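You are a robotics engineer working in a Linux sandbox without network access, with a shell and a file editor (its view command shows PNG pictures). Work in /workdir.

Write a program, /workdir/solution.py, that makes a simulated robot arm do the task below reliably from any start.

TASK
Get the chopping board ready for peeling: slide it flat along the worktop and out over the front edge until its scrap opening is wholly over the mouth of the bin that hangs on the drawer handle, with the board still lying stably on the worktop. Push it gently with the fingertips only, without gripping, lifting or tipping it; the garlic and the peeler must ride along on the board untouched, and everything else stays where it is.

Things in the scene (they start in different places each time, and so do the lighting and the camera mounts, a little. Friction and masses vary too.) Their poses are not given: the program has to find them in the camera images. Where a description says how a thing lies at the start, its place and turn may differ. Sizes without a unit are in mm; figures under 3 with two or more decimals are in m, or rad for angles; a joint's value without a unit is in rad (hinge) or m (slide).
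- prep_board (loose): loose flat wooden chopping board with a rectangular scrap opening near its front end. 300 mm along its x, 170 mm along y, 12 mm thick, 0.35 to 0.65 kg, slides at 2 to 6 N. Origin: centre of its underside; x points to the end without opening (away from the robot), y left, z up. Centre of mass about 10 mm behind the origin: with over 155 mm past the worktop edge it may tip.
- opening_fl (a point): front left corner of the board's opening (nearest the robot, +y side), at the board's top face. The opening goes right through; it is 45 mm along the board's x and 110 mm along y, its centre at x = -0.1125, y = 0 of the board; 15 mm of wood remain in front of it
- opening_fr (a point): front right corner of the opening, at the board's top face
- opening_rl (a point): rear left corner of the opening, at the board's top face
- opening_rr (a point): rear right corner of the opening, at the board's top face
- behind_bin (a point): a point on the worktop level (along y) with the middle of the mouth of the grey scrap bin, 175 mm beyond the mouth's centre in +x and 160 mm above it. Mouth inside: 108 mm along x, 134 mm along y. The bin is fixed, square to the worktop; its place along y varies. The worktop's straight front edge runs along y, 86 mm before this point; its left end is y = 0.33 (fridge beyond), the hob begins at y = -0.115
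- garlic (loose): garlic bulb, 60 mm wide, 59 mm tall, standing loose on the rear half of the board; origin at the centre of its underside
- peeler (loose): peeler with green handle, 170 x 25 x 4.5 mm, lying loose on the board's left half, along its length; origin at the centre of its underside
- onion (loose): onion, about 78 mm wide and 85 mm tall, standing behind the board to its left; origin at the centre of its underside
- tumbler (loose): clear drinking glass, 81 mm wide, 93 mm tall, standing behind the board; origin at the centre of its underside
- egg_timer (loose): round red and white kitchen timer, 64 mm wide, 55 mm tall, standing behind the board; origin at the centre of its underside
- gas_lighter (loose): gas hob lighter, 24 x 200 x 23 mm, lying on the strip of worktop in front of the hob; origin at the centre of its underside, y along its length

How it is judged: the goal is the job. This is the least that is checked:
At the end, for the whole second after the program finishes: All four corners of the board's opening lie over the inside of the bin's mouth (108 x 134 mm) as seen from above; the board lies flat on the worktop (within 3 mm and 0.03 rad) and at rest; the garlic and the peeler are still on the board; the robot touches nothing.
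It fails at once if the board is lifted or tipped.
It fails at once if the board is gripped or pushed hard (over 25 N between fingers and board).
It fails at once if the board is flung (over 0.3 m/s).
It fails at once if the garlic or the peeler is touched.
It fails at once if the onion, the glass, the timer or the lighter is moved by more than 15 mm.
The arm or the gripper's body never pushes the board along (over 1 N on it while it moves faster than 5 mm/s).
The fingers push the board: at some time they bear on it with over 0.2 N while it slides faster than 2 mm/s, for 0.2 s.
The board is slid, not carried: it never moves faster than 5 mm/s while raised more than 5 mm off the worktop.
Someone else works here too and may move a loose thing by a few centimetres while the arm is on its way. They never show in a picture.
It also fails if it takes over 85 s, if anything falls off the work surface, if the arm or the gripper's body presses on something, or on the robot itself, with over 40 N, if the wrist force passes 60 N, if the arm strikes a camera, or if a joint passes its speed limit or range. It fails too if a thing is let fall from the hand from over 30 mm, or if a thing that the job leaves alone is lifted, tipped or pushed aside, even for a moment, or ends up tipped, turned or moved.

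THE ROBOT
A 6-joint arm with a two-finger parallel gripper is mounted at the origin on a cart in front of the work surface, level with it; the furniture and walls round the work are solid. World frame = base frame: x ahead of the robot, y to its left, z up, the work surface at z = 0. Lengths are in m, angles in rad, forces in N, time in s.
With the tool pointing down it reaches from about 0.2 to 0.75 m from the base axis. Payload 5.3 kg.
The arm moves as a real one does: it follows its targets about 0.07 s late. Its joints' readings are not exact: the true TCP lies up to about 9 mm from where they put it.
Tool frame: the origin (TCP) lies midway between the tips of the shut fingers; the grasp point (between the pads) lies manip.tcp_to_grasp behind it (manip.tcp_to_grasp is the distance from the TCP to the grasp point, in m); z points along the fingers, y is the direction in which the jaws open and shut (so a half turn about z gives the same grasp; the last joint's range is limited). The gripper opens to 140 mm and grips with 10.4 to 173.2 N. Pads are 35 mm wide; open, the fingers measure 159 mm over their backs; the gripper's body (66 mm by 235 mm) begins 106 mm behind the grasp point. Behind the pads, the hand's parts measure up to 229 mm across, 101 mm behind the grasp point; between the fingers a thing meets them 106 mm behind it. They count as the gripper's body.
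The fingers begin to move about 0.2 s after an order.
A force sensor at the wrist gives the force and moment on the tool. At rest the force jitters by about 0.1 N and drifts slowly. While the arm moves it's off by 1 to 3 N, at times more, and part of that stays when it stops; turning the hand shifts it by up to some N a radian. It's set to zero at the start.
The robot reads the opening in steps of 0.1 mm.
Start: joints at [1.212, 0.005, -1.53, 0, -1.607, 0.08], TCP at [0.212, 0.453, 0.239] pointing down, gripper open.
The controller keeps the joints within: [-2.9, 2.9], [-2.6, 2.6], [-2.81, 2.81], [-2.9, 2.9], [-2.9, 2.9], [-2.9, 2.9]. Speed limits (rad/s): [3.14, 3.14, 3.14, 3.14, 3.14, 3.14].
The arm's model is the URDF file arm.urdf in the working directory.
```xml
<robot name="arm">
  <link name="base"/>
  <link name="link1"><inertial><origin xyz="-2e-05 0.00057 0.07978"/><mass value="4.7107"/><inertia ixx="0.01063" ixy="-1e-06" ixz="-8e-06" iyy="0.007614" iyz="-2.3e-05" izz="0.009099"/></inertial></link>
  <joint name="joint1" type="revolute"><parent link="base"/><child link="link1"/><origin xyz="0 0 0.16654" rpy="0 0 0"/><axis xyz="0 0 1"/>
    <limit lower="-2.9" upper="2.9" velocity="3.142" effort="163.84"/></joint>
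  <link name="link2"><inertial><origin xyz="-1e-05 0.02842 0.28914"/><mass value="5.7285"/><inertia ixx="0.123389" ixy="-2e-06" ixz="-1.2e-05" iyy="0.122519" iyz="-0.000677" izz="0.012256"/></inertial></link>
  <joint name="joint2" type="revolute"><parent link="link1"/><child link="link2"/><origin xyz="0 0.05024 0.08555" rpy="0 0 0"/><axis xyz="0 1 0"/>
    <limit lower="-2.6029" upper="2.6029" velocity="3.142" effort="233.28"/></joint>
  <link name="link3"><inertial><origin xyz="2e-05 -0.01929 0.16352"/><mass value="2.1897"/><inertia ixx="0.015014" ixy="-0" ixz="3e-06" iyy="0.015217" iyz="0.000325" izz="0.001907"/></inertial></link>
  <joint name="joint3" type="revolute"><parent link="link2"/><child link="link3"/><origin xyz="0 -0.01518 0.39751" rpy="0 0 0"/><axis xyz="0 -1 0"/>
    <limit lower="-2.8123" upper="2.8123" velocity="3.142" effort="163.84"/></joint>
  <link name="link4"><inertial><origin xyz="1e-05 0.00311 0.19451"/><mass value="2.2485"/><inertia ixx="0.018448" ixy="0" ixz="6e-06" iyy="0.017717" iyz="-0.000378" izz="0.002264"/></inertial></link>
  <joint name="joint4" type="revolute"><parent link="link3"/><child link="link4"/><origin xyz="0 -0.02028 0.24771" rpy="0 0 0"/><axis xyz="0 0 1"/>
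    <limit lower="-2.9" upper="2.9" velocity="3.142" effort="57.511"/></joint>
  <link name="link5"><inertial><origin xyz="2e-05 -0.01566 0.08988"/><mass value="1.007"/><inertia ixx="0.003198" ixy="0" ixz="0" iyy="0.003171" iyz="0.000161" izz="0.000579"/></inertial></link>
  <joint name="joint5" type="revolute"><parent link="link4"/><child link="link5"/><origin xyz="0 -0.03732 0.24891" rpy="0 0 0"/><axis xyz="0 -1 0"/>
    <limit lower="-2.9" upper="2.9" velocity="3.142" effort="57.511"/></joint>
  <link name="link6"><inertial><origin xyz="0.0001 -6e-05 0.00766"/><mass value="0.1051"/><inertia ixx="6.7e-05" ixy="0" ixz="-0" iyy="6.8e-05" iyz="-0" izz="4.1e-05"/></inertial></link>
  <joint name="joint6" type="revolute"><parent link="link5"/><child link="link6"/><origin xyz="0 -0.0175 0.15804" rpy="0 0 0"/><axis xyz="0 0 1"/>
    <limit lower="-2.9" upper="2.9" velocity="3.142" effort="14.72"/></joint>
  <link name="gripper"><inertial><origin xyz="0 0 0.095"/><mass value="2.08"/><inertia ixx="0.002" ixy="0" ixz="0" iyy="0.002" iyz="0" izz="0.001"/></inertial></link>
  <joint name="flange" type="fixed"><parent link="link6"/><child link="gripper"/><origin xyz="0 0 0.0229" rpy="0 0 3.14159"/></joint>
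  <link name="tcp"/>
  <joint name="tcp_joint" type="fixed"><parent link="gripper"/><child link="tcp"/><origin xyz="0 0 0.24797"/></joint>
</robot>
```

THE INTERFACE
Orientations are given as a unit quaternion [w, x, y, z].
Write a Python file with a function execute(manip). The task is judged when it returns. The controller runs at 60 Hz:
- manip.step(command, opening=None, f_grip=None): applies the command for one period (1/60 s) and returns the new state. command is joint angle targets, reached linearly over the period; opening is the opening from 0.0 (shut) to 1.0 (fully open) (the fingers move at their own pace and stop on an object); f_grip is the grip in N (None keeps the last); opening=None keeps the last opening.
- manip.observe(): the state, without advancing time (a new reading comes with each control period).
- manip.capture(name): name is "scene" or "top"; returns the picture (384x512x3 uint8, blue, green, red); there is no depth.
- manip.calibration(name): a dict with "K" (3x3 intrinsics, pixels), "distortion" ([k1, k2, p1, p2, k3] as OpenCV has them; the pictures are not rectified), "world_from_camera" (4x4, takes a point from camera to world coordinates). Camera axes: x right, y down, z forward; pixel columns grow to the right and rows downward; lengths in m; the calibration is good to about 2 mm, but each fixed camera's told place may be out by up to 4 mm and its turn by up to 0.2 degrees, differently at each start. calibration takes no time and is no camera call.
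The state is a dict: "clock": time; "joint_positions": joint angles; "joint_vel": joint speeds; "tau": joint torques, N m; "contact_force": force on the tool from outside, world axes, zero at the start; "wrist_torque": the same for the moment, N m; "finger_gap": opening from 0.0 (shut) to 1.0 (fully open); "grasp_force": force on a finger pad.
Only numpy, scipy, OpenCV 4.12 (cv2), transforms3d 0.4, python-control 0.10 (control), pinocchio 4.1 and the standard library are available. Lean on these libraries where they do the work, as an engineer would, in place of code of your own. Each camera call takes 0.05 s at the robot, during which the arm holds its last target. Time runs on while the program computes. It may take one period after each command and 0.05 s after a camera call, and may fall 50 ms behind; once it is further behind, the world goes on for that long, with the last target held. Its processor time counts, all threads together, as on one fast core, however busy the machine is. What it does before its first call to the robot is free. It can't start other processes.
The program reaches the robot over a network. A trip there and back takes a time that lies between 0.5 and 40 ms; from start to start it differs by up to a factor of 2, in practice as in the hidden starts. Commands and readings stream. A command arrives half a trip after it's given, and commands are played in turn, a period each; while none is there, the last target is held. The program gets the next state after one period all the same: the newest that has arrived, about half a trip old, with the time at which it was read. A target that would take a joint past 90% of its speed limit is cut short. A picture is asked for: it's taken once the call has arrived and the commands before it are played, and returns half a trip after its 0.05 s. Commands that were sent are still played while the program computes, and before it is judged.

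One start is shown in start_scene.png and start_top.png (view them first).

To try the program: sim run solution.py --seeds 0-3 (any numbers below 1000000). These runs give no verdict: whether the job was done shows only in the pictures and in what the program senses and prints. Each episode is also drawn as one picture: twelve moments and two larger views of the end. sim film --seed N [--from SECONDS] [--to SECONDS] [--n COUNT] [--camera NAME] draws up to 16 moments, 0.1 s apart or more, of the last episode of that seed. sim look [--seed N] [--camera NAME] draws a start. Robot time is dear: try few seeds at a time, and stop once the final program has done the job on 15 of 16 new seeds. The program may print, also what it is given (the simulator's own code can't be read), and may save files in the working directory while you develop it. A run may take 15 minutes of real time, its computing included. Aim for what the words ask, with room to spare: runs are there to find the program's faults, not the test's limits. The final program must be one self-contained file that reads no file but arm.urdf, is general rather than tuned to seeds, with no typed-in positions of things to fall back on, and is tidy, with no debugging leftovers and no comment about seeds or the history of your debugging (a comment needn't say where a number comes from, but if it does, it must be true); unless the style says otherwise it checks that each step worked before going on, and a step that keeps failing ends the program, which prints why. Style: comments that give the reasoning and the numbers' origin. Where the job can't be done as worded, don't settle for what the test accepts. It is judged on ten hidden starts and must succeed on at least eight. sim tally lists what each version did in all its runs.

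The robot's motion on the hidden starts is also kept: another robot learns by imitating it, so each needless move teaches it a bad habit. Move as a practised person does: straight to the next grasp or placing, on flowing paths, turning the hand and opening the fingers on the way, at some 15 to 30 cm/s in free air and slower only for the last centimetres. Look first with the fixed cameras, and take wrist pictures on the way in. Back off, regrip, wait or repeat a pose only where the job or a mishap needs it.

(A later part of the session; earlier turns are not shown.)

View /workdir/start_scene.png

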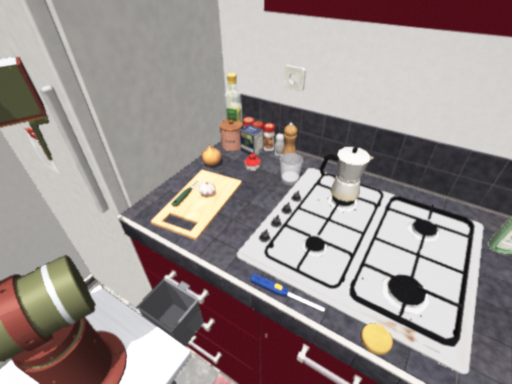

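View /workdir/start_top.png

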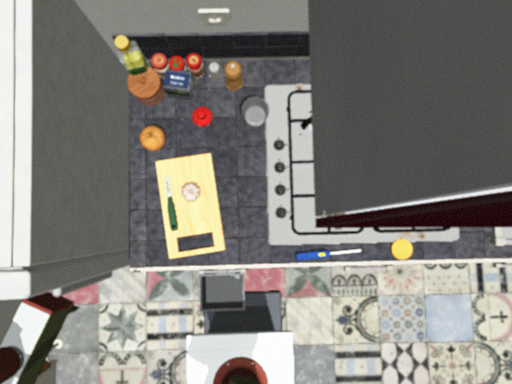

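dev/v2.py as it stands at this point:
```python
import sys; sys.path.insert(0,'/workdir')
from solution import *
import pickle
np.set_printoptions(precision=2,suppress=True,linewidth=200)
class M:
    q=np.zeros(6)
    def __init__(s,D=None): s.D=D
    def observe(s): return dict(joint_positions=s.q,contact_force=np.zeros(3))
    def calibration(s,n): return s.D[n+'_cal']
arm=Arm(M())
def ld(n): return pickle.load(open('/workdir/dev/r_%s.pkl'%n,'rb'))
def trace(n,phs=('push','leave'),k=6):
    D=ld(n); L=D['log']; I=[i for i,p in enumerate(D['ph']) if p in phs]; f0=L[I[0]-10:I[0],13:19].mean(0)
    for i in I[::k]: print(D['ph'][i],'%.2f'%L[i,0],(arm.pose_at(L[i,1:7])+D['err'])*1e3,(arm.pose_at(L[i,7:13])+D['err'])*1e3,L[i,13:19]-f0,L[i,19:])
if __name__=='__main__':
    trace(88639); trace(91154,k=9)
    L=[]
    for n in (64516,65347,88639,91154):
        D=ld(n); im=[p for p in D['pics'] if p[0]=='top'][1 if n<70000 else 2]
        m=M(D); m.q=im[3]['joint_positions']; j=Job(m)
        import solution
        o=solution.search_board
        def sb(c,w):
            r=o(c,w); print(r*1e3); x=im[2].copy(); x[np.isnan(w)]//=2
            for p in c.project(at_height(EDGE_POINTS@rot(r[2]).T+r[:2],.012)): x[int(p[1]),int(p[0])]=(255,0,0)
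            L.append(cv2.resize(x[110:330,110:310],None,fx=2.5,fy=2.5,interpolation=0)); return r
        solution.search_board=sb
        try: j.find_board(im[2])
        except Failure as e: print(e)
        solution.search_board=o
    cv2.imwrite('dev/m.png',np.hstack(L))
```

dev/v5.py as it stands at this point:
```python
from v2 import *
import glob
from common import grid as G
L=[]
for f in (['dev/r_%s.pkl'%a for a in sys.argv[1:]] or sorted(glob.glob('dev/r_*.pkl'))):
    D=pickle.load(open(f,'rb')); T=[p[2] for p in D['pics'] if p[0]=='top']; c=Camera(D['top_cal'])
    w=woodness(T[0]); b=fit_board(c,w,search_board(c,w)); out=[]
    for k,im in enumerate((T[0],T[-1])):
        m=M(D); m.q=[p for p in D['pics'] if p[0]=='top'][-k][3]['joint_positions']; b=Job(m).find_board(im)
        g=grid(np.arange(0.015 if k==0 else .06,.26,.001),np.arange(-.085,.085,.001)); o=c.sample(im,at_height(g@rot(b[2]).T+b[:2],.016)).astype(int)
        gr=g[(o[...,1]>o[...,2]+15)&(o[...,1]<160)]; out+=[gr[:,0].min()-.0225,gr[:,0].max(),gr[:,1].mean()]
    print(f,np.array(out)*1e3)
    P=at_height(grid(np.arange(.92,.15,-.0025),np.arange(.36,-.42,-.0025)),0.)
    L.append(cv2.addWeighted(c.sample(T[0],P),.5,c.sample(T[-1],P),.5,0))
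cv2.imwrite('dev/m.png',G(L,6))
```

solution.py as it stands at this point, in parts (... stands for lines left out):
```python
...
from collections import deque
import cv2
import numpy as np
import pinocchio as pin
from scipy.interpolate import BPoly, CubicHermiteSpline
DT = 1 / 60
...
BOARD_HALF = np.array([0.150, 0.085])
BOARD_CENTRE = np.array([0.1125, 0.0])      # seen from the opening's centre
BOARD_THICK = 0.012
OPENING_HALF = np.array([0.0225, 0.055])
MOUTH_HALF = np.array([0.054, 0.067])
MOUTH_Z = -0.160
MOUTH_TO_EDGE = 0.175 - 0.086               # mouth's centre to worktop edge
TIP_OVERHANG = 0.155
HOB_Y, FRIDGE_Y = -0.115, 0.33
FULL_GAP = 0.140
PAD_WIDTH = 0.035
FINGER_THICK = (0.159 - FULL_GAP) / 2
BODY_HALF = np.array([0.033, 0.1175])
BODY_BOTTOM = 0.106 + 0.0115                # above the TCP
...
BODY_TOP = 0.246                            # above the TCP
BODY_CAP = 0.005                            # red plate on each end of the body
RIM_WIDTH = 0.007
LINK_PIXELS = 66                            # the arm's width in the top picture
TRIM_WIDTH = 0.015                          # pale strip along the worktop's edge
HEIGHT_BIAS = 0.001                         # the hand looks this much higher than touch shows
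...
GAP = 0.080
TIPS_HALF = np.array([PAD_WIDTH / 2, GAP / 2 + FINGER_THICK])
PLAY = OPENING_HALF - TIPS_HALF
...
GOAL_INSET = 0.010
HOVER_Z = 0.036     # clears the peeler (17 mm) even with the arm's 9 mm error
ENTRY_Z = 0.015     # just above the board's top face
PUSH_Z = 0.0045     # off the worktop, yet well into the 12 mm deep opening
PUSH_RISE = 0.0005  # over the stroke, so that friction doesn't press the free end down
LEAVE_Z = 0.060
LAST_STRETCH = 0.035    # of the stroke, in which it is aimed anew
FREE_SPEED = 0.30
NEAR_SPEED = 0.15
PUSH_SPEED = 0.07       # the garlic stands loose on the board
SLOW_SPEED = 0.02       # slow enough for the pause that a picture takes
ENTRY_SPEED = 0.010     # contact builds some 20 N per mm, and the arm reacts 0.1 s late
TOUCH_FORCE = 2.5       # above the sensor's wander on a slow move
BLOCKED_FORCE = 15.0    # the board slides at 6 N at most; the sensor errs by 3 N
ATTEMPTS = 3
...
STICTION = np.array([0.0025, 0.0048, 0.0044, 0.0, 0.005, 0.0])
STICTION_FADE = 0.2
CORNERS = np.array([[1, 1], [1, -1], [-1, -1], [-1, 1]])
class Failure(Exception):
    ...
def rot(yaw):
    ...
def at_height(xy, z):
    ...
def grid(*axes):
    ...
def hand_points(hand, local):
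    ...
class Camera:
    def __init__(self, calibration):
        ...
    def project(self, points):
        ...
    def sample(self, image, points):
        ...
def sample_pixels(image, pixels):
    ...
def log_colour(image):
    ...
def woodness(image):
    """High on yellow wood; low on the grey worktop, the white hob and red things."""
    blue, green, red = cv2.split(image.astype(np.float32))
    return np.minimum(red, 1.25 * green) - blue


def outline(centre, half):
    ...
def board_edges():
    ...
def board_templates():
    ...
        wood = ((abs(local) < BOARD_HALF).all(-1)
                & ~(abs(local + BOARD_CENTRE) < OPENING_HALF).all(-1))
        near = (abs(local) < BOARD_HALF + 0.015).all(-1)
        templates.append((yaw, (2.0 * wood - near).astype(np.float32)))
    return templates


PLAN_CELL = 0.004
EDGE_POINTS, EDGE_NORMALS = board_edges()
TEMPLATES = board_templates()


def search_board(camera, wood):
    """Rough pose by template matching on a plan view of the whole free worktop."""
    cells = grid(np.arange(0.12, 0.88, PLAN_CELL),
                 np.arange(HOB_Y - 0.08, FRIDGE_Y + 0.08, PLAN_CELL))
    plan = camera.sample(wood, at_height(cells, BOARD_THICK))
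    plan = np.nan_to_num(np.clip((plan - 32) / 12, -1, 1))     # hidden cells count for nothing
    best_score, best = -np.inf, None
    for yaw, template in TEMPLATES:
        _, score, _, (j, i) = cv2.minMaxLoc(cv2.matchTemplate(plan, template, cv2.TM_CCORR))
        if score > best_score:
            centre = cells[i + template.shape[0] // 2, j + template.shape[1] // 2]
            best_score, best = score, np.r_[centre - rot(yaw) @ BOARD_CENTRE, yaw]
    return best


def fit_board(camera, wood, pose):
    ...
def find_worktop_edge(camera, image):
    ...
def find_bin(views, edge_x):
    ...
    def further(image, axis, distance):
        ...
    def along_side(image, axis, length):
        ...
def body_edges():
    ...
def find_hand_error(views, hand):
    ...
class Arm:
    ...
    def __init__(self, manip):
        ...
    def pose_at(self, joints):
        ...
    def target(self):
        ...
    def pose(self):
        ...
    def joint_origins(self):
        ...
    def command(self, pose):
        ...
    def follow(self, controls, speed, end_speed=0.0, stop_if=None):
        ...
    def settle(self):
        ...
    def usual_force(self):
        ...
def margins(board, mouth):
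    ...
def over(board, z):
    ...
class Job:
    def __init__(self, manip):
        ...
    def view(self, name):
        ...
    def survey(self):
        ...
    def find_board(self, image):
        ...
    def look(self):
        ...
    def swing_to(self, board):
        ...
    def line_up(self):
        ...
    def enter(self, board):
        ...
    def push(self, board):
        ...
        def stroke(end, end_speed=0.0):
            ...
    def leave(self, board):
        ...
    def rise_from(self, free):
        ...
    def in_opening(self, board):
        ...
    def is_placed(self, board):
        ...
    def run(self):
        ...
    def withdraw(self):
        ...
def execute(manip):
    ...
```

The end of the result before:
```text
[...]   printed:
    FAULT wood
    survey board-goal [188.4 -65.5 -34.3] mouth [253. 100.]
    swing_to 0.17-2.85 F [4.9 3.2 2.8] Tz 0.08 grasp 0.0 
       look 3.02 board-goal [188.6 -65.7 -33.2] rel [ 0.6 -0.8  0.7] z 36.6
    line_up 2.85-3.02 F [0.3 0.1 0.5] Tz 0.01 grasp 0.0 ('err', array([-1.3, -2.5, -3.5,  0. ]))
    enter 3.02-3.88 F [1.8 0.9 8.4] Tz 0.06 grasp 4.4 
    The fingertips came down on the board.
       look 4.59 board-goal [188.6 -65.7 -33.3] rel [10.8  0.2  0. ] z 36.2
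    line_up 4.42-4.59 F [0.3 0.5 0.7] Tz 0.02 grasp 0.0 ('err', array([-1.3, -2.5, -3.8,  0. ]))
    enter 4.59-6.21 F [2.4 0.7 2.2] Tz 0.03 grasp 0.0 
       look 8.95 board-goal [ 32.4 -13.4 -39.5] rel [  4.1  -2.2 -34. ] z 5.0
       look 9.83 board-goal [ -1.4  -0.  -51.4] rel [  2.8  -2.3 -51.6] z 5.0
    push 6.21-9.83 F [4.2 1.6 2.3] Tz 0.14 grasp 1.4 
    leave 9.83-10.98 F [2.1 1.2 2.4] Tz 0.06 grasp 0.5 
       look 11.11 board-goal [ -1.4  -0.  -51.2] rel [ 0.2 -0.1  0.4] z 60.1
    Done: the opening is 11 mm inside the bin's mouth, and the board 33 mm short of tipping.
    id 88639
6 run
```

```bash
cd /workdir; cat > dev/v6.py <<'E'
from v2 import *
L=[]
for n in ('23790','46288','46304','64087','01995','88639'):
    D=ld(n); P=D['pics']; cs=Camera(D['scene_cal']); S=[p for p in P if p[0]=='scene'][-2:]; T=[p for p in P if p[0]=='top'][-2:]; o=[]; row=[]
    for s,t in zip(S,T):
        m=M(D); m.q=t[3]['joint_positions']; b=Job(m).find_board(t[2])
        # right long edge, sampled across z, at the front and at the rear
        r=[]
        for xs in (np.arange(0.0,0.09,.002),np.arange(.18,.25,.002)):
            zs=np.arange(-.02,.012,.0001); g=grid(xs,zs); xy=np.stack([g[...,0],np.full(g.shape[:2],-.085)],-1)@rot(b[2]).T+b[:2]
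            w=cs.sample(woodness(s[2]),at_height(xy,g[...,1])); k=15; d=w[:,2*k:]-w[:,:-2*k]; d=np.clip(d-.6*d.max(1,keepdims=True),0,None); r.append(np.median(d@zs[k:-k]/d.sum(1)))
        o.append(r); u,v=cs.project(np.r_[b[:2]+[.05,0],0]).astype(int); row.append(cv2.resize(s[2][v-45:v+35,u-40:u+50],None,fx=3.5,fy=3.5,interpolation=2))
    print(n,'front,rear drop at release mm',(np.array(o[0])-o[1])*1e3); L.append(np.vstack(row))
cv2.imwrite('dev/m.png',np.hstack(L))
E
python dev/v6.py; cat solution.py | sed -n '1,90p;300,560p'
```

View /workdir/dev/m.png

```text
23790 front,rear drop at release mm [-0.46  0.13]
46288 front,rear drop at release mm [ 0.47 -0.05]
46304 front,rear drop at release mm [ 0.86 -0.09]
64087 front,rear drop at release mm [ 0.05 -0.11]
01995 front,rear drop at release mm [ 0.48 -0.18]
88639 front,rear drop at release mm [-0.13 -0.13]
"""Slide the chopping board out until its scrap opening lies over the bin.

Things stand close behind the board, the hob and the fridge close beside it,
so it is pushed from inside its own opening: two fingertips are set loosely
into it, one near each end, and push on its front wall. Nothing is squeezed,
and two contacts that far apart steer the board as well as move it.

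A board pose is (x, y, yaw) of the centre of its opening; a hand pose is
(x, y, z, yaw) of the TCP, pointing down, with the jaws along y at yaw 0.
"""
from collections import deque

import cv2
import numpy as np
import pinocchio as pin
from scipy.interpolate import BPoly, CubicHermiteSpline

DT = 1 / 60

# Sizes from the task's description.
BOARD_HALF = np.array([0.150, 0.085])
BOARD_CENTRE = np.array([0.1125, 0.0])      # seen from the opening's centre
BOARD_THICK = 0.012
OPENING_HALF = np.array([0.0225, 0.055])
MOUTH_HALF = np.array([0.054, 0.067])
MOUTH_Z = -0.160
MOUTH_TO_EDGE = 0.175 - 0.086               # mouth's centre to worktop edge
TIP_OVERHANG = 0.155
HOB_Y, FRIDGE_Y = -0.115, 0.33
FULL_GAP = 0.140
PAD_WIDTH = 0.035
FINGER_THICK = (0.159 - FULL_GAP) / 2
BODY_HALF = np.array([0.033, 0.1175])
BODY_BOTTOM = 0.106 + 0.0115                # above the TCP

# Measured in the camera pictures.
BODY_TOP = 0.246                            # above the TCP
BODY_CAP = 0.005                            # red plate on each end of the body
RIM_WIDTH = 0.007
LINK_PIXELS = 66                            # the arm's width in the top picture
TRIM_WIDTH = 0.015                          # pale strip along the worktop's edge
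HEIGHT_BIAS = 0.001                         # the hand looks this much higher than touch shows

# The fingertips span 35 x 99 mm in the 45 x 110 mm opening: 5 mm play all round.
GAP = 0.080
TIPS_HALF = np.array([PAD_WIDTH / 2, GAP / 2 + FINGER_THICK])
PLAY = OPENING_HALF - TIPS_HALF

# Stopping 10 mm short of the mouth's centre leaves 21 mm to its rear side and
# 38 mm to the overhang at which the board may tip.
GOAL_INSET = 0.010

HOVER_Z = 0.036     # clears the peeler (17 mm) even with the arm's 9 mm error
ENTRY_Z = 0.015     # just above the board's top face
PUSH_Z = 0.0045     # off the worktop, yet well into the 12 mm deep opening
PUSH_RISE = 0.0005  # over the stroke, so that friction doesn't press the free end down
LEAVE_Z = 0.060
LAST_STRETCH = 0.035    # of the stroke, in which it is aimed anew

FREE_SPEED = 0.30
NEAR_SPEED = 0.15
PUSH_SPEED = 0.07       # the garlic stands loose on the board
SLOW_SPEED = 0.02       # slow enough for the pause that a picture takes
ENTRY_SPEED = 0.010     # contact builds some 20 N per mm, and the arm reacts 0.1 s late
TOUCH_FORCE = 2.5       # above the sensor's wander on a slow move
BLOCKED_FORCE = 15.0    # the board slides at 6 N at most; the sensor errs by 3 N
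ATTEMPTS = 3

# A joint that reverses sticks until its controller has crossed the friction,
# and the tips dip and lurch by a few mm. Against that the target is given a
# lead that fades. Half widths (rad) and time (s) follow the arm's measured response.
STICTION = np.array([0.0025, 0.0048, 0.0044, 0.0, 0.005, 0.0])
STICTION_FADE = 0.2

CORNERS = np.array([[1, 1], [1, -1], [-1, -1], [-1, 1]])


class Failure(Exception):
    """A step that cannot be made to work."""


def rot(yaw):
    c, s = np.cos(yaw), np.sin(yaw)
    return np.array([[c, -s], [s, c]])


def at_height(xy, z):
    """Plane points (..., 2) as space points (..., 3)."""
    return np.concatenate([xy, np.broadcast_to(z, xy.shape[:-1])[..., None]], -1)


    Each body edge gives a profile of edge strength across its expected place.
    The shift that puts all edges on strong values at once is searched for.
    """
    across = np.arange(-14, 14.01, 0.25)        # pixels
    profiles = []
    for name, edges in body_edges().items():
        camera, image = views[name]
        colour = log_colour(image)
        for edge in edges:
            a, b = hand_points(hand, edge)
            pixels = camera.project(np.linspace(a, b, 26)[3:-3])
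            direction = pixels[-1] - pixels[0]
            normal = np.array([-direction[1], direction[0]]) / np.linalg.norm(direction)
            strip = pixels[:, None] + across[:, None] * normal
            step = sample_pixels(colour, strip + normal / 2) - sample_pixels(colour, strip - normal / 2)
            strength = np.sqrt(np.linalg.norm(step, axis=-1)).mean(0)
            middle = (a + b) / 2
            gain = (camera.project(middle + 0.001 * np.eye(3)) - camera.project(middle)) @ normal
            profiles.append((gain / 0.001, strength))

    shift = np.zeros(3)
    for reach, count in ((0.018, 25), (0.0015, 13)):
        axis = np.linspace(-reach, reach, count)
        shifts = shift + grid(axis, axis, axis).reshape(-1, 3)
        score = sum(np.interp(shifts @ gain, across, strength) for gain, strength in profiles)
        shift = shifts[score.argmax()]
    return shift - [0, 0, HEIGHT_BIAS] if abs(shift).max() < 0.018 else None


# -------------------------------------------------------------------- motion

class Arm:
    """Moves the hand along smooth paths given in the cameras' world."""

    def __init__(self, manip):
        self.manip = manip
        self.model = pin.buildModelFromUrdf("arm.urdf")
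        self.data = self.model.createData()
        self.tcp = self.model.getFrameId("tcp")
        self.error = np.zeros(4)        # hand pose as seen, less hand pose by the joints
        self.speed = 0.0
        state = manip.observe()
        self.joint_target = np.array(state["joint_positions"], float)
        self.heading = np.zeros(6)      # which way each joint last went, -1 to 1
        self.faded_heading = np.zeros(6)
        self.forces = deque([state["contact_force"]], maxlen=12)

    def pose_at(self, joints):
        pin.framesForwardKinematics(self.model, self.data, np.array(joints, float))
        tcp = self.data.oMf[self.tcp]
        return np.r_[tcp.translation, np.arctan2(tcp.rotation[1, 0], tcp.rotation[0, 0])] + self.error

    def target(self):
        return self.pose_at(self.joint_target)

    def pose(self):
        return self.pose_at(self.manip.observe()["joint_positions"])

    def joint_origins(self):
        self.pose()
        return np.array([joint.translation for joint in self.data.oMi])

    def command(self, pose):
        """One period towards a pose; Newton steps from the last target keep the arm's posture."""
        pose = pose - self.error
        goal = pin.rpy.rpyToMatrix(np.pi, 0.0, pose[3])
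        q = self.joint_target.copy()
        for _ in range(10):
            pin.framesForwardKinematics(self.model, self.data, q)
            tcp = self.data.oMf[self.tcp]
            miss = np.r_[pose[:3] - tcp.translation, pin.log3(goal @ tcp.rotation.T)]
            if abs(miss).max() < 1e-6:
                break
            jacobian = pin.computeFrameJacobian(self.model, self.data, q, self.tcp,
                                                pin.LOCAL_WORLD_ALIGNED)
            q += np.linalg.solve(jacobian, miss)
        else:
            raise Failure("the hand cannot reach %s" % pose.round(3))
        self.heading = np.clip(self.heading + (q - self.joint_target) / 0.0003, -1, 1)
        self.faded_heading += (self.heading - self.faded_heading) * DT / STICTION_FADE
        self.joint_target = q
        state = self.manip.step(q + STICTION * (self.heading - self.faded_heading),
                                opening=GAP / FULL_GAP)
        self.forces.append(state["contact_force"])

    def follow(self, controls, speed, end_speed=0.0, stop_if=None):
        """Run along the Bezier curve from the present target through `controls`.

        Returns False if `stop_if` cut the move short.
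        """
        controls = np.vstack([self.target(), *controls])
        path = BPoly(controls[:, None], [0, 1])(np.linspace(0, 1, 400))
        # A turn counts as the way that the ends of the body travel.
        steps = np.linalg.norm(np.diff(path, axis=0) * [1, 1, 1, BODY_HALF[1]], axis=1) + 1e-9
        s = np.r_[0, np.cumsum(steps)]
        acceleration = max(2 * speed, 0.2)      # full speed within half a second
        v = np.sqrt(np.minimum(self.speed ** 2 + 2 * acceleration * s,
                               end_speed ** 2 + 2 * acceleration * (s[-1] - s))).clip(1e-4, speed)
        t = np.r_[0, np.cumsum(2 * steps / (v[1:] + v[:-1]))]
        periods = np.linspace(0, t[-1], max(round(t[-1] / DT), 1) + 1)[1:]
        for distance in CubicHermiteSpline(t, s, v)(periods):
            self.command(np.array([np.interp(distance, s, axis) for axis in path.T]))
            if stop_if and stop_if():
                self.speed = 0.0
                return False
        self.speed = end_speed
        return True

    def settle(self):
        """Let the arm catch up with its target, which it follows 0.07 s late."""
        for _ in range(4):
            self.command(self.target())

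    def usual_force(self):
        return np.median(self.forces, axis=0)


# ---------------------------------------------------------------------- task

def margins(board, mouth):
    """How far the opening lies inside the mouth, and the board's front end short of tipping."""
    opening = board[:2] + (CORNERS * OPENING_HALF) @ rot(board[2]).T
    wood = board[:2] + (BOARD_CENTRE + CORNERS * BOARD_HALF) @ rot(board[2]).T
    overhang = mouth[0] + MOUTH_TO_EDGE - wood[:, 0].min()
    return (MOUTH_HALF - abs(opening - mouth)).min(), TIP_OVERHANG - overhang


def over(board, z):
    """Hand pose centred on the opening."""
    return np.r_[board[:2], z, board[2]]


class Job:
    def __init__(self, manip):
        self.manip = manip
        self.arm = Arm(manip)
        self.cameras = {name: Camera(manip.calibration(name)) for name in ("top", "scene")}

    def view(self, name):
        return self.cameras[name], self.manip.capture(name)

    def survey(self):
        """Find the board and the bin while the arm is still out of the way."""
        for _ in range(ATTEMPTS):
            (top, top_image), (scene, scene_image) = views = self.view("top"), self.view("scene")
            board = self.find_board(top_image)
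            aslant = None if board is None else fit_board(scene, woodness(scene_image), board)
            if aslant is not None:
                break
        else:
            raise Failure("the board is not to be seen in both cameras")
        # Each camera's told place is some mm out. The top camera's world is
        # taken as the true one, and the board brings the other into line with it.
        scene.position[:2] += board[:2] - aslant[:2]
        self.mouth = find_bin(views, find_worktop_edge(top, top_image))
        self.goal = np.r_[self.mouth + [GOAL_INSET, 0], 0]
        return board

    def find_board(self, image):
        """The board's pose in a top picture (or None), leaving out what the arm hides."""
        camera = self.cameras["top"]
        hidden = np.zeros(image.shape[:2], np.uint8)
        body = [(*corner, z) for corner in CORNERS * (BODY_HALF + 0.012) for z in (0, BODY_TOP)]
        body = camera.project(hand_points(self.arm.pose(), body))
        cv2.fillConvexPoly(hidden, cv2.convexHull(body.astype(np.int32)), 1)
        links = camera.project(self.arm.joint_origins())
        cv2.polylines(hidden, [links.astype(np.int32)], False, 1, LINK_PIXELS)
        wood = np.where(hidden, np.float32("nan"), woodness(image))
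        return fit_board(camera, wood, search_board(camera, wood))

    def look(self):
        """The board's pose from a fresh top picture."""
        for _ in range(ATTEMPTS):
            board = self.find_board(self.manip.capture("top"))
            if board is not None:
                return board
        raise Failure("the board is not to be seen")

    def swing_to(self, board):
        """One curve from the start to just above the opening.

        The hand starts crosswise in front of the fridge, one corner beside the
        door handle. So it draws back as it turns, passes the fridge, and only
        then comes in over the worktop, from the front and from above.
        """
        start, end = self.arm.target(), over(board, HOVER_Z)
        clear = start + [-0.10, -0.04, 0, -0.4]
        lane = min(end[1], FRIDGE_Y - BODY_HALF[1] - 0.08)
        past = np.r_[start[0] - 0.02, lane, 0.20, end[3]]
        inwards = np.r_[end[0] - 0.08, lane, 0.15, end[3]]
        self.arm.follow([clear, past, inwards, over(board, 0.10), end], FREE_SPEED)

    def line_up(self):
        """Look from the hover: the board may have been moved, and the joints read wrong."""
        for _ in range(ATTEMPTS):
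            self.arm.settle()
            views = {name: self.view(name) for name in ("scene", "top")}
            shift = find_hand_error(views, self.arm.pose())
            board = self.find_board(views["top"][1])
            if shift is None or board is None:
                continue
            self.arm.error[:3] += shift
            if board[1] + BODY_HALF[1] > FRIDGE_Y:
                raise Failure("the opening is too near the fridge for the hand")
            # A small miss is made up on the way down; after a large one, look again.
            miss = over(board, HOVER_Z) - self.arm.target()
            if np.hypot(*miss[:2]) < 0.018 and abs(miss[3]) < 0.1:
                return board
            self.arm.follow([over(board, HOVER_Z)], NEAR_SPEED)
        raise Failure("the hand could not be lined up with the opening")

    def enter(self, board):
        """Lower the fingertips into the opening; False if they come down on the wood."""
        arm = self.arm
        above = over(board, ENTRY_Z + 0.010)
        arm.follow([above, above, over(board, ENTRY_Z)], NEAR_SPEED, ENTRY_SPEED)
        free = arm.usual_force()[2]
        if arm.follow([over(board, PUSH_Z)], ENTRY_SPEED,
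                      stop_if=lambda: arm.forces[-1][2] - free > TOUCH_FORCE):
            return True
        touched = arm.pose()
        arm.command(touched + [0, 0, 0.001, 0])
        if touched[2] > 0.7 * BOARD_THICK:
            return False
        # That was the worktop, which gives the true height.
        arm.error[2] -= touched[2]
        arm.follow([over(board, PUSH_Z)], NEAR_SPEED)
        return True

    def push(self, board):
        """Push the board to the goal in one stroke, aimed anew from a picture near its end.

        Returns the board's last seen pose.
        """
        arm = self.arm
        free = arm.usual_force()

        def stroke(end, end_speed=0.0):
            if not arm.follow([end], PUSH_SPEED, end_speed,
                              lambda: np.linalg.norm(arm.forces[-1] - free) > BLOCKED_FORCE):
                arm.command(arm.pose())
                print("The board is held up.")
                return False
            return True

        start = arm.target()
        end = over(self.goal, PUSH_Z + PUSH_RISE) - [PLAY[0], 0, 0, 0]
        share = 1 - LAST_STRETCH / np.linalg.norm((end - start)[:2])
        if share > 0:
            free_run = stroke(start + share * (end - start), SLOW_SPEED)
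            board = self.look()
            if not (free_run and self.in_opening(board)):
                return board

        for _ in range(ATTEMPTS):
            # The board trails the fingers by some of the play, and will keep
            # doing so: the hand has to go as far as the board still has to.
            hand = arm.pose()
            end[:2] = hand[:2] + self.goal[:2] - board[:2]
            free_run = stroke(end)
```

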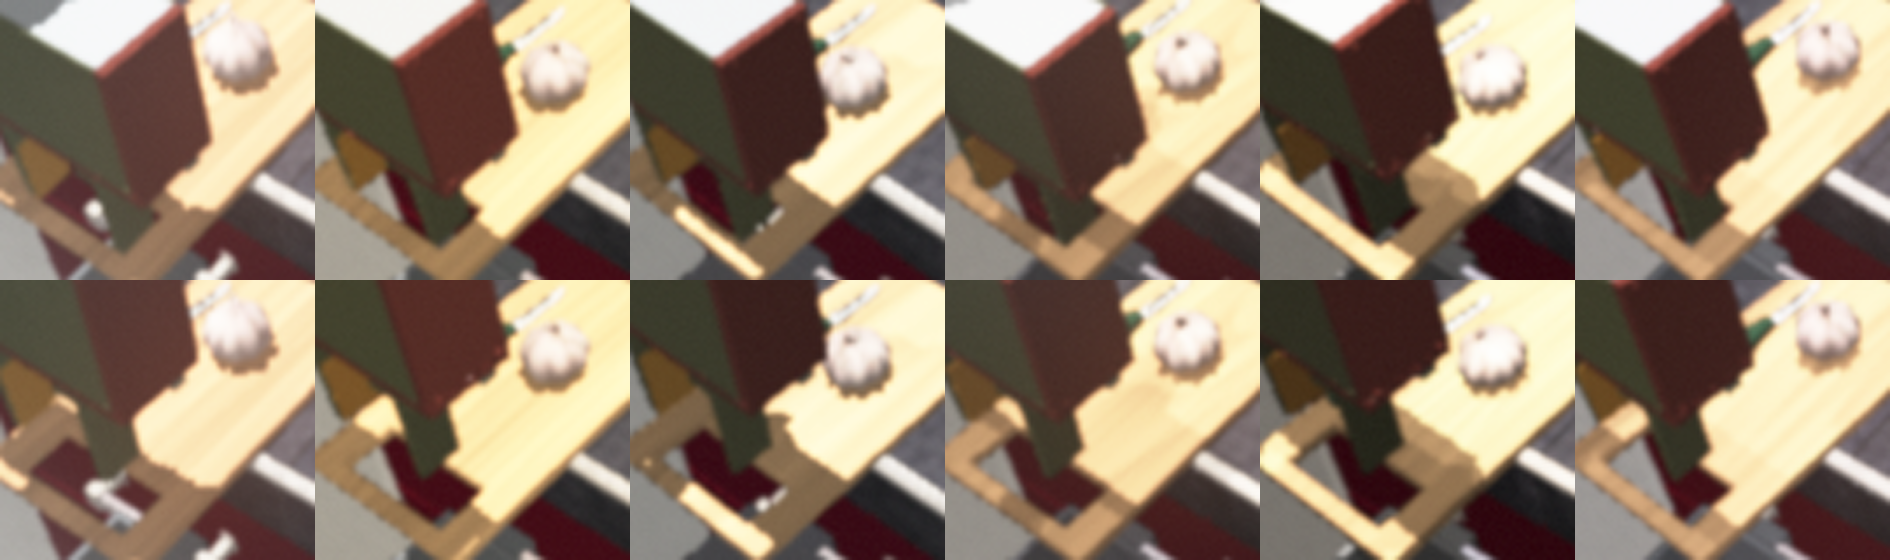

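```bash
cd /workdir; python - <<'E'
s=open('solution.py').read()
def rep(a,b):
    global s
    assert s.count(a)==1,a
    s=s.replace(a,b)
rep("and push on its front wall. Nothing is squeezed,\nand two contacts that far apart steer the board as well as move it.","and push on its walls, mostly the front one.\nNothing is squeezed, and two contacts that far apart steer the board as well\nas move it.")
rep("# the arm's width in the top picture","# wide enough to cover the arm in the top picture")
rep("        self.pose()\n        return np.array([joint","        joints = np.array(self.manip.observe()[\"joint_positions\"], float)\n        pin.forwardKinematics(self.model, self.data, joints)\n        return np.array([joint")
rep("        self.heading = np.clip(","        # A joint counts as reversed once its target has come back by 0.6 mrad.\n        self.heading = np.clip(")
rep("PLAN_CELL = 0.004\n","PLAN_CELL = 0.004       # about one pixel on the worktop\n")
rep("    \"\"\"High on yellow wood; low on the grey worktop, the white hob and red things.\"\"\"","    \"\"\"High on yellow wood (over 45 or so); low on the grey worktop and the white hob.\"\"\"")
rep("""    cells = grid(np.arange(0.12, 0.88, PLAN_CELL),""","""    cells = grid(np.arange(0.12, 0.88, PLAN_CELL),      # a little more than the arm's reach""")
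open('solution.py','w').write(s)
E
cat > dev/v7.py <<'E'
from v2 import *
import glob
for f in sorted(glob.glob('dev/r_*.pkl')):
    D=pickle.load(open(f,'rb')); S=[p for p in D['pics'] if p[0]=='scene']; cs=Camera(D['scene_cal'])
    try: m=find_bin([(cs,S[0][2])],find_worktop_edge(cs,S[0][2]))
    except Failure as e: print(f,e); continue
    w=woodness(S[-1][2]); h=arm.pose_at(S[-1][3]['joint_positions']); hid=np.zeros(w.shape,np.uint8)
    for half,zs in ((BODY_HALF+.008,(.11,.26)),(TIPS_HALF+.008,(0,.11))):
        cv2.fillConvexPoly(hid,cv2.convexHull(cs.project(hand_points(h,[(*c,z) for c in CORNERS*half for z in zs])).astype(np.int32)),1)
    b=fit_board(cs,np.where(hid,np.float32('nan'),w),np.r_[h[:2],h[3]])
    print(f,None if b is None else ((b[:2]-m)*1e3,np.array(margins(b,m))*1e3))
E
python dev/v7.py; sim run solution.py --seeds 100-107 | grep -v drawn
```

```text
dev/r_01995.pkl (array([ 8.4, -1.5]), array([ 9.42, 32.61]))
dev/r_02389.pkl (array([8.6 , 0.48]), array([10.88, 34.61]))
dev/r_22082.pkl (array([7.11, 0.21]), array([11.56, 34.73]))
dev/r_23790.pkl (array([9.08, 0.4 ]), array([11.37, 36.7 ]))
dev/r_26104.pkl (array([8.13, 2.16]), array([ 9.51, 35.34]))
dev/r_26597.pkl (array([ 10.54, 245.96]), array([-234.09,   38.55]))
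dev/r_46288.pkl (array([11.08, -0.37]), array([11.55, 39.28]))
dev/r_46304.pkl (array([10.98, -0.51]), array([11.43, 39.25]))
dev/r_58431.pkl None
dev/r_64087.pkl (array([11.7 ,  1.13]), array([10.57, 39.08]))
dev/r_64516.pkl (array([ 8.8 , -2.91]), array([ 7.  , 28.44]))
dev/r_65347.pkl (array([7.13, 1.69]), array([ 8.29, 27.08]))
dev/r_88639.pkl (array([10.45,  1.38]), array([ 9.5 , 34.48]))
dev/r_91154.pkl None
dev/r_91474.pkl (array([ 9.82, -0.52]), array([11.45, 38.23]))
seed 100: ran (9.77 s, 0.05 s of it while the program computed)
  peaks (forces smoothed over 0.04 s; joint_speed as a share of its limit): {'wrist_N': 2.4, 'joint_speed': 0.33}
  printed:
    Done: the opening is 10 mm inside the bin's mouth, and the board 35 mm short of tipping.
seed 101: ran (10.0 s, 0.07 s of it while the program computed)
  peaks (forces smoothed over 0.04 s; joint_speed as a share of its limit): {'wrist_N': 3.19, 'joint_speed': 0.3}
  printed:
    Done: the opening is 9 mm inside the bin's mouth, and the board 29 mm short of tipping.
seed 102: ran (9.34 s, 0.07 s of it while the program computed)
  peaks (forces smoothed over 0.04 s; joint_speed as a share of its limit): {'wrist_N': 2.74, 'joint_speed': 0.31}
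  printed:
    Done: the opening is 12 mm inside the bin's mouth, and the board 37 mm short of tipping.
seed 103: ran (9.81 s, 0.05 s of it while the program computed)
  peaks (forces smoothed over 0.04 s; joint_speed as a share of its limit): {'wrist_N': 2.2, 'joint_speed': 0.33}
  printed:
    Done: the opening is 11 mm inside the bin's mouth, and the board 33 mm short of tipping.
seed 104: ran (9.86 s, 0.1 s of it while the program computed)
  peaks (forces smoothed over 0.04 s; joint_speed as a share of its limit): {'wrist_N': 2.29, 'joint_speed': 0.34}
  printed:
    Done: the opening is 12 mm inside the bin's mouth, and the board 37 mm short of tipping.
seed 105: ran (10.35 s, 0.07 s of it while the program computed)
  peaks (forces smoothed over 0.04 s; joint_speed as a share of its limit): {'wrist_N': 2.89, 'joint_speed': 0.29}
  printed:
    Done: the opening is 9 mm inside the bin's mouth, and the board 29 mm short of tipping.
seed 106: ran (10.63 s, 0.06 s of it while the program computed)
  peaks (forces smoothed over 0.04 s; joint_speed as a share of its limit): {'wrist_N': 2.71, 'joint_speed': 0.33}
  printed:
    Done: the opening is 11 mm inside the bin's mouth, and the board 35 mm short of tipping.
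seed 107: ran (10.61 s, 0.08 s of it while the program computed)
  peaks (forces smoothed over 0.04 s; joint_speed as a share of its limit): {'wrist_N': 2.57, 'joint_speed': 0.3}
  printed:
    Done: the opening is 12 mm inside the bin's mouth, and the board 37 mm short of tipping.
8 run
```

```bash
cd /workdir; sim run solution.py --seeds 108-115 | grep -v drawn; sim tally | tail -4; ls pics | tail -30
```

```text
seed 108: ran (10.57 s, 0.07 s of it while the program computed)
  peaks (forces smoothed over 0.04 s; joint_speed as a share of its limit): {'wrist_N': 2.65, 'joint_speed': 0.31}
  printed:
    Done: the opening is 12 mm inside the bin's mouth, and the board 37 mm short of tipping.
seed 109: ran (10.51 s, 0.08 s of it while the program computed)
  peaks (forces smoothed over 0.04 s; joint_speed as a share of its limit): {'wrist_N': 2.57, 'joint_speed': 0.32}
  printed:
    Done: the opening is 12 mm inside the bin's mouth, and the board 37 mm short of tipping.
seed 110: ran (10.47 s, 0.05 s of it while the program computed)
  peaks (forces smoothed over 0.04 s; joint_speed as a share of its limit): {'wrist_N': 3.54, 'joint_speed': 0.31}
  printed:
    Done: the opening is 12 mm inside the bin's mouth, and the board 37 mm short of tipping.
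seed 111: ran (9.41 s, 0.08 s of it while the program computed)
  peaks (forces smoothed over 0.04 s; joint_speed as a share of its limit): {'wrist_N': 3.07, 'joint_speed': 0.34}
  printed:
    Done: the opening is 11 mm inside the bin's mouth, and the board 36 mm short of tipping.
seed 112: ran (9.42 s, 0.09 s of it while the program computed)
  peaks (forces smoothed over 0.04 s; joint_speed as a share of its limit): {'wrist_N': 2.29, 'joint_speed': 0.36}
  printed:
    Done: the opening is 12 mm inside the bin's mouth, and the board 36 mm short of tipping.
seed 113: ran (9.35 s, 0.09 s of it while the program computed)
  peaks (forces smoothed over 0.04 s; joint_speed as a share of its limit): {'wrist_N': 2.99, 'joint_speed': 0.33}
  printed:
    Done: the opening is 12 mm inside the bin's mouth, and the board 37 mm short of tipping.
seed 114: ran (10.35 s, 0.06 s of it while the program computed)
  peaks (forces smoothed over 0.04 s; joint_speed as a share of its limit): {'wrist_N': 2.79, 'joint_speed': 0.34}
  printed:
    Done: the opening is 11 mm inside the bin's mouth, and the board 37 mm short of tipping.
seed 115: ran (10.02 s, 0.08 s of it while the program computed)
  peaks (forces smoothed over 0.04 s; joint_speed as a share of its limit): {'wrist_N': 2.5, 'joint_speed': 0.32}
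  printed:
    Done: the opening is 11 mm inside the bin's mouth, and the board 36 mm short of tipping.
8 run
version 6, dev/run2.py: 4 runs, on seeds 2,7,10,12; peak wrist force 3 N, highest fall 0 mm, largest shift of a thing to be left alone 0 mm
version 7, dev/run2.py: 4 runs, on seeds 2-5; peak wrist force 4 N, highest fall 0 mm, largest shift of a thing to be left alone 0 mm
version 8, dev/run3.py: 6 runs, on seeds 0-1,3-6; peak wrist force 7 N, highest fall 0 mm, largest shift of a thing to be left alone 0 mm
version 9, solution.py as it stands: 16 runs, on seeds 100-115; peak wrist force 4 N, highest fall 0 mm, largest shift of a thing to be left alone 0 mm
film_36_12.png
film_36_2.png
film_36_7.png
film_40_2.png
film_40_3.png
film_40_4.png
film_40_5.png
film_46_0.png
film_46_1.png
film_46_3.png
film_46_4.png
film_46_5.png
film_46_6.png
film_54_100.png
film_54_101.png
film_54_102.png
film_54_103.png
film_54_104.png
film_54_105.png
film_54_106.png
film_54_107.png
film_62_108.png
film_62_109.png
film_62_110.png
film_62_111.png
film_62_112.png
film_62_113.png
film_62_114.png
film_62_115.png
look_1.png
```

```bash
cd /workdir; python - <<'E'
import cv2,glob,numpy as np
L=[]
for f in sorted(glob.glob('pics/film_*_1??.png')):
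    i=cv2.imread(f); L.append(np.hstack([i[850:1090,150:330],i[850:1090,690:970]]))
cv2.imwrite('dev/m.png',np.vstack([np.hstack(L[k:k+4]) for k in range(0,16,4)]))
E
grep -n -i -E "seed|debug" solution.py; awk 'length>105' solution.py; rm -rf __pycache__
```

View /workdir/dev/m.png

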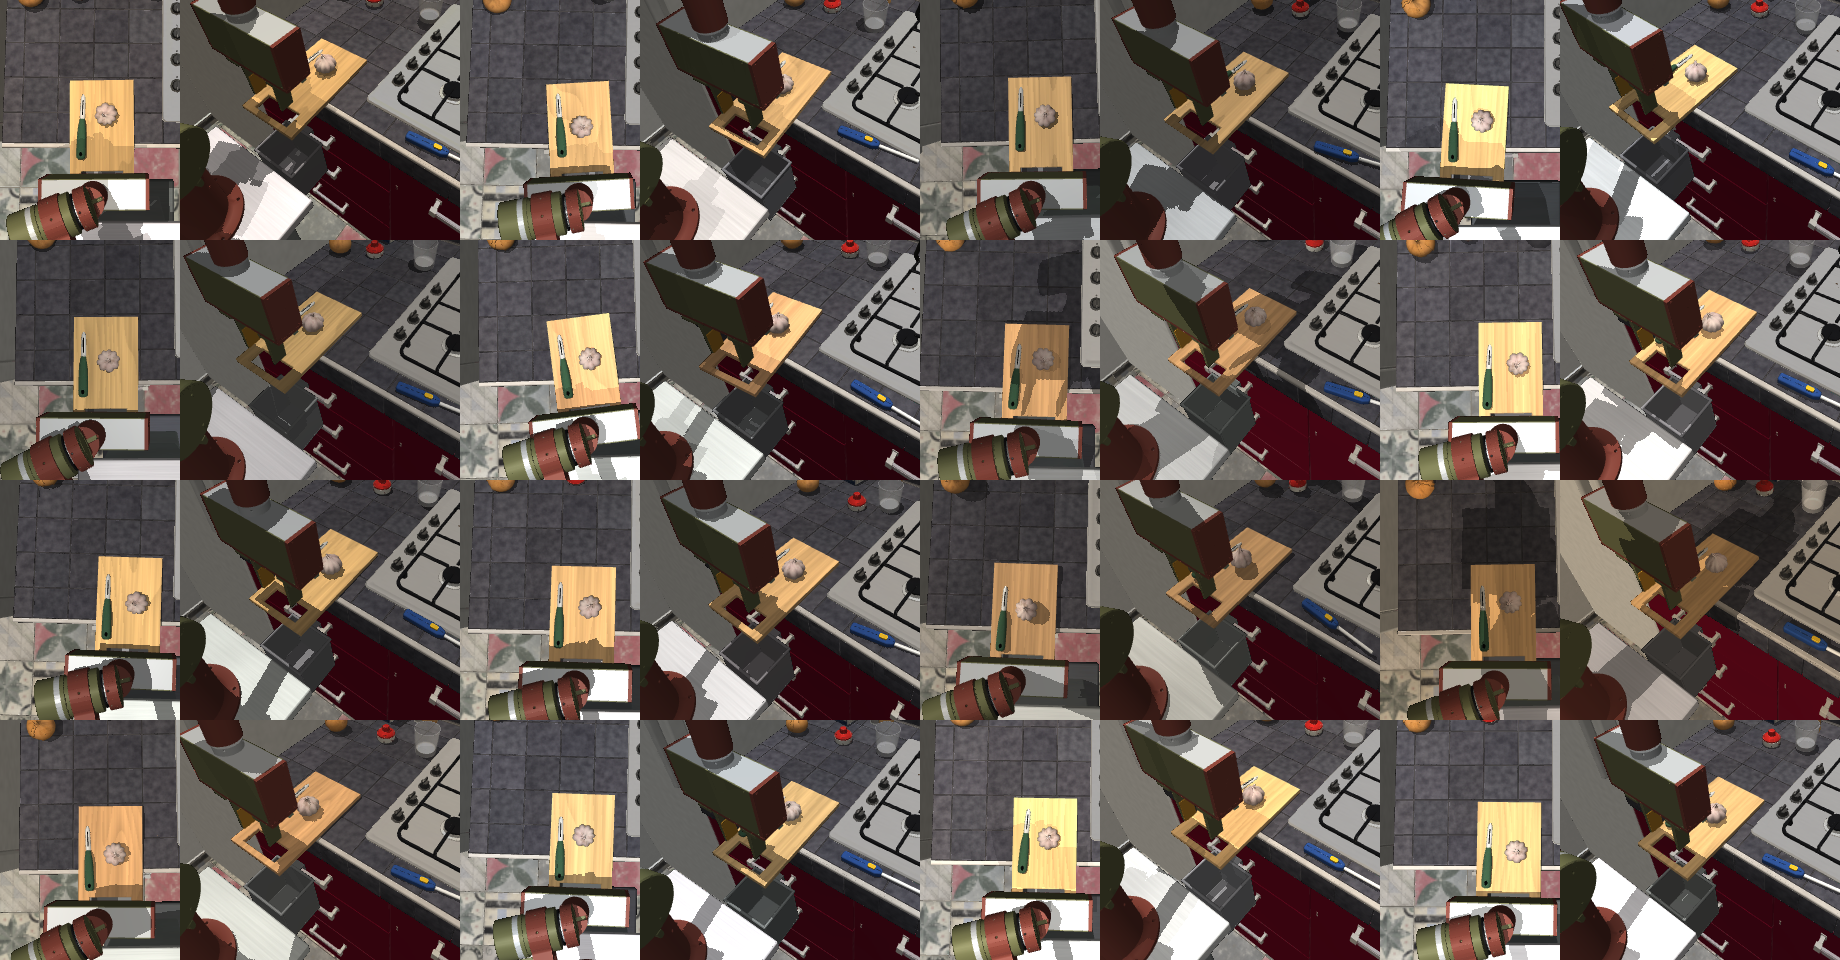

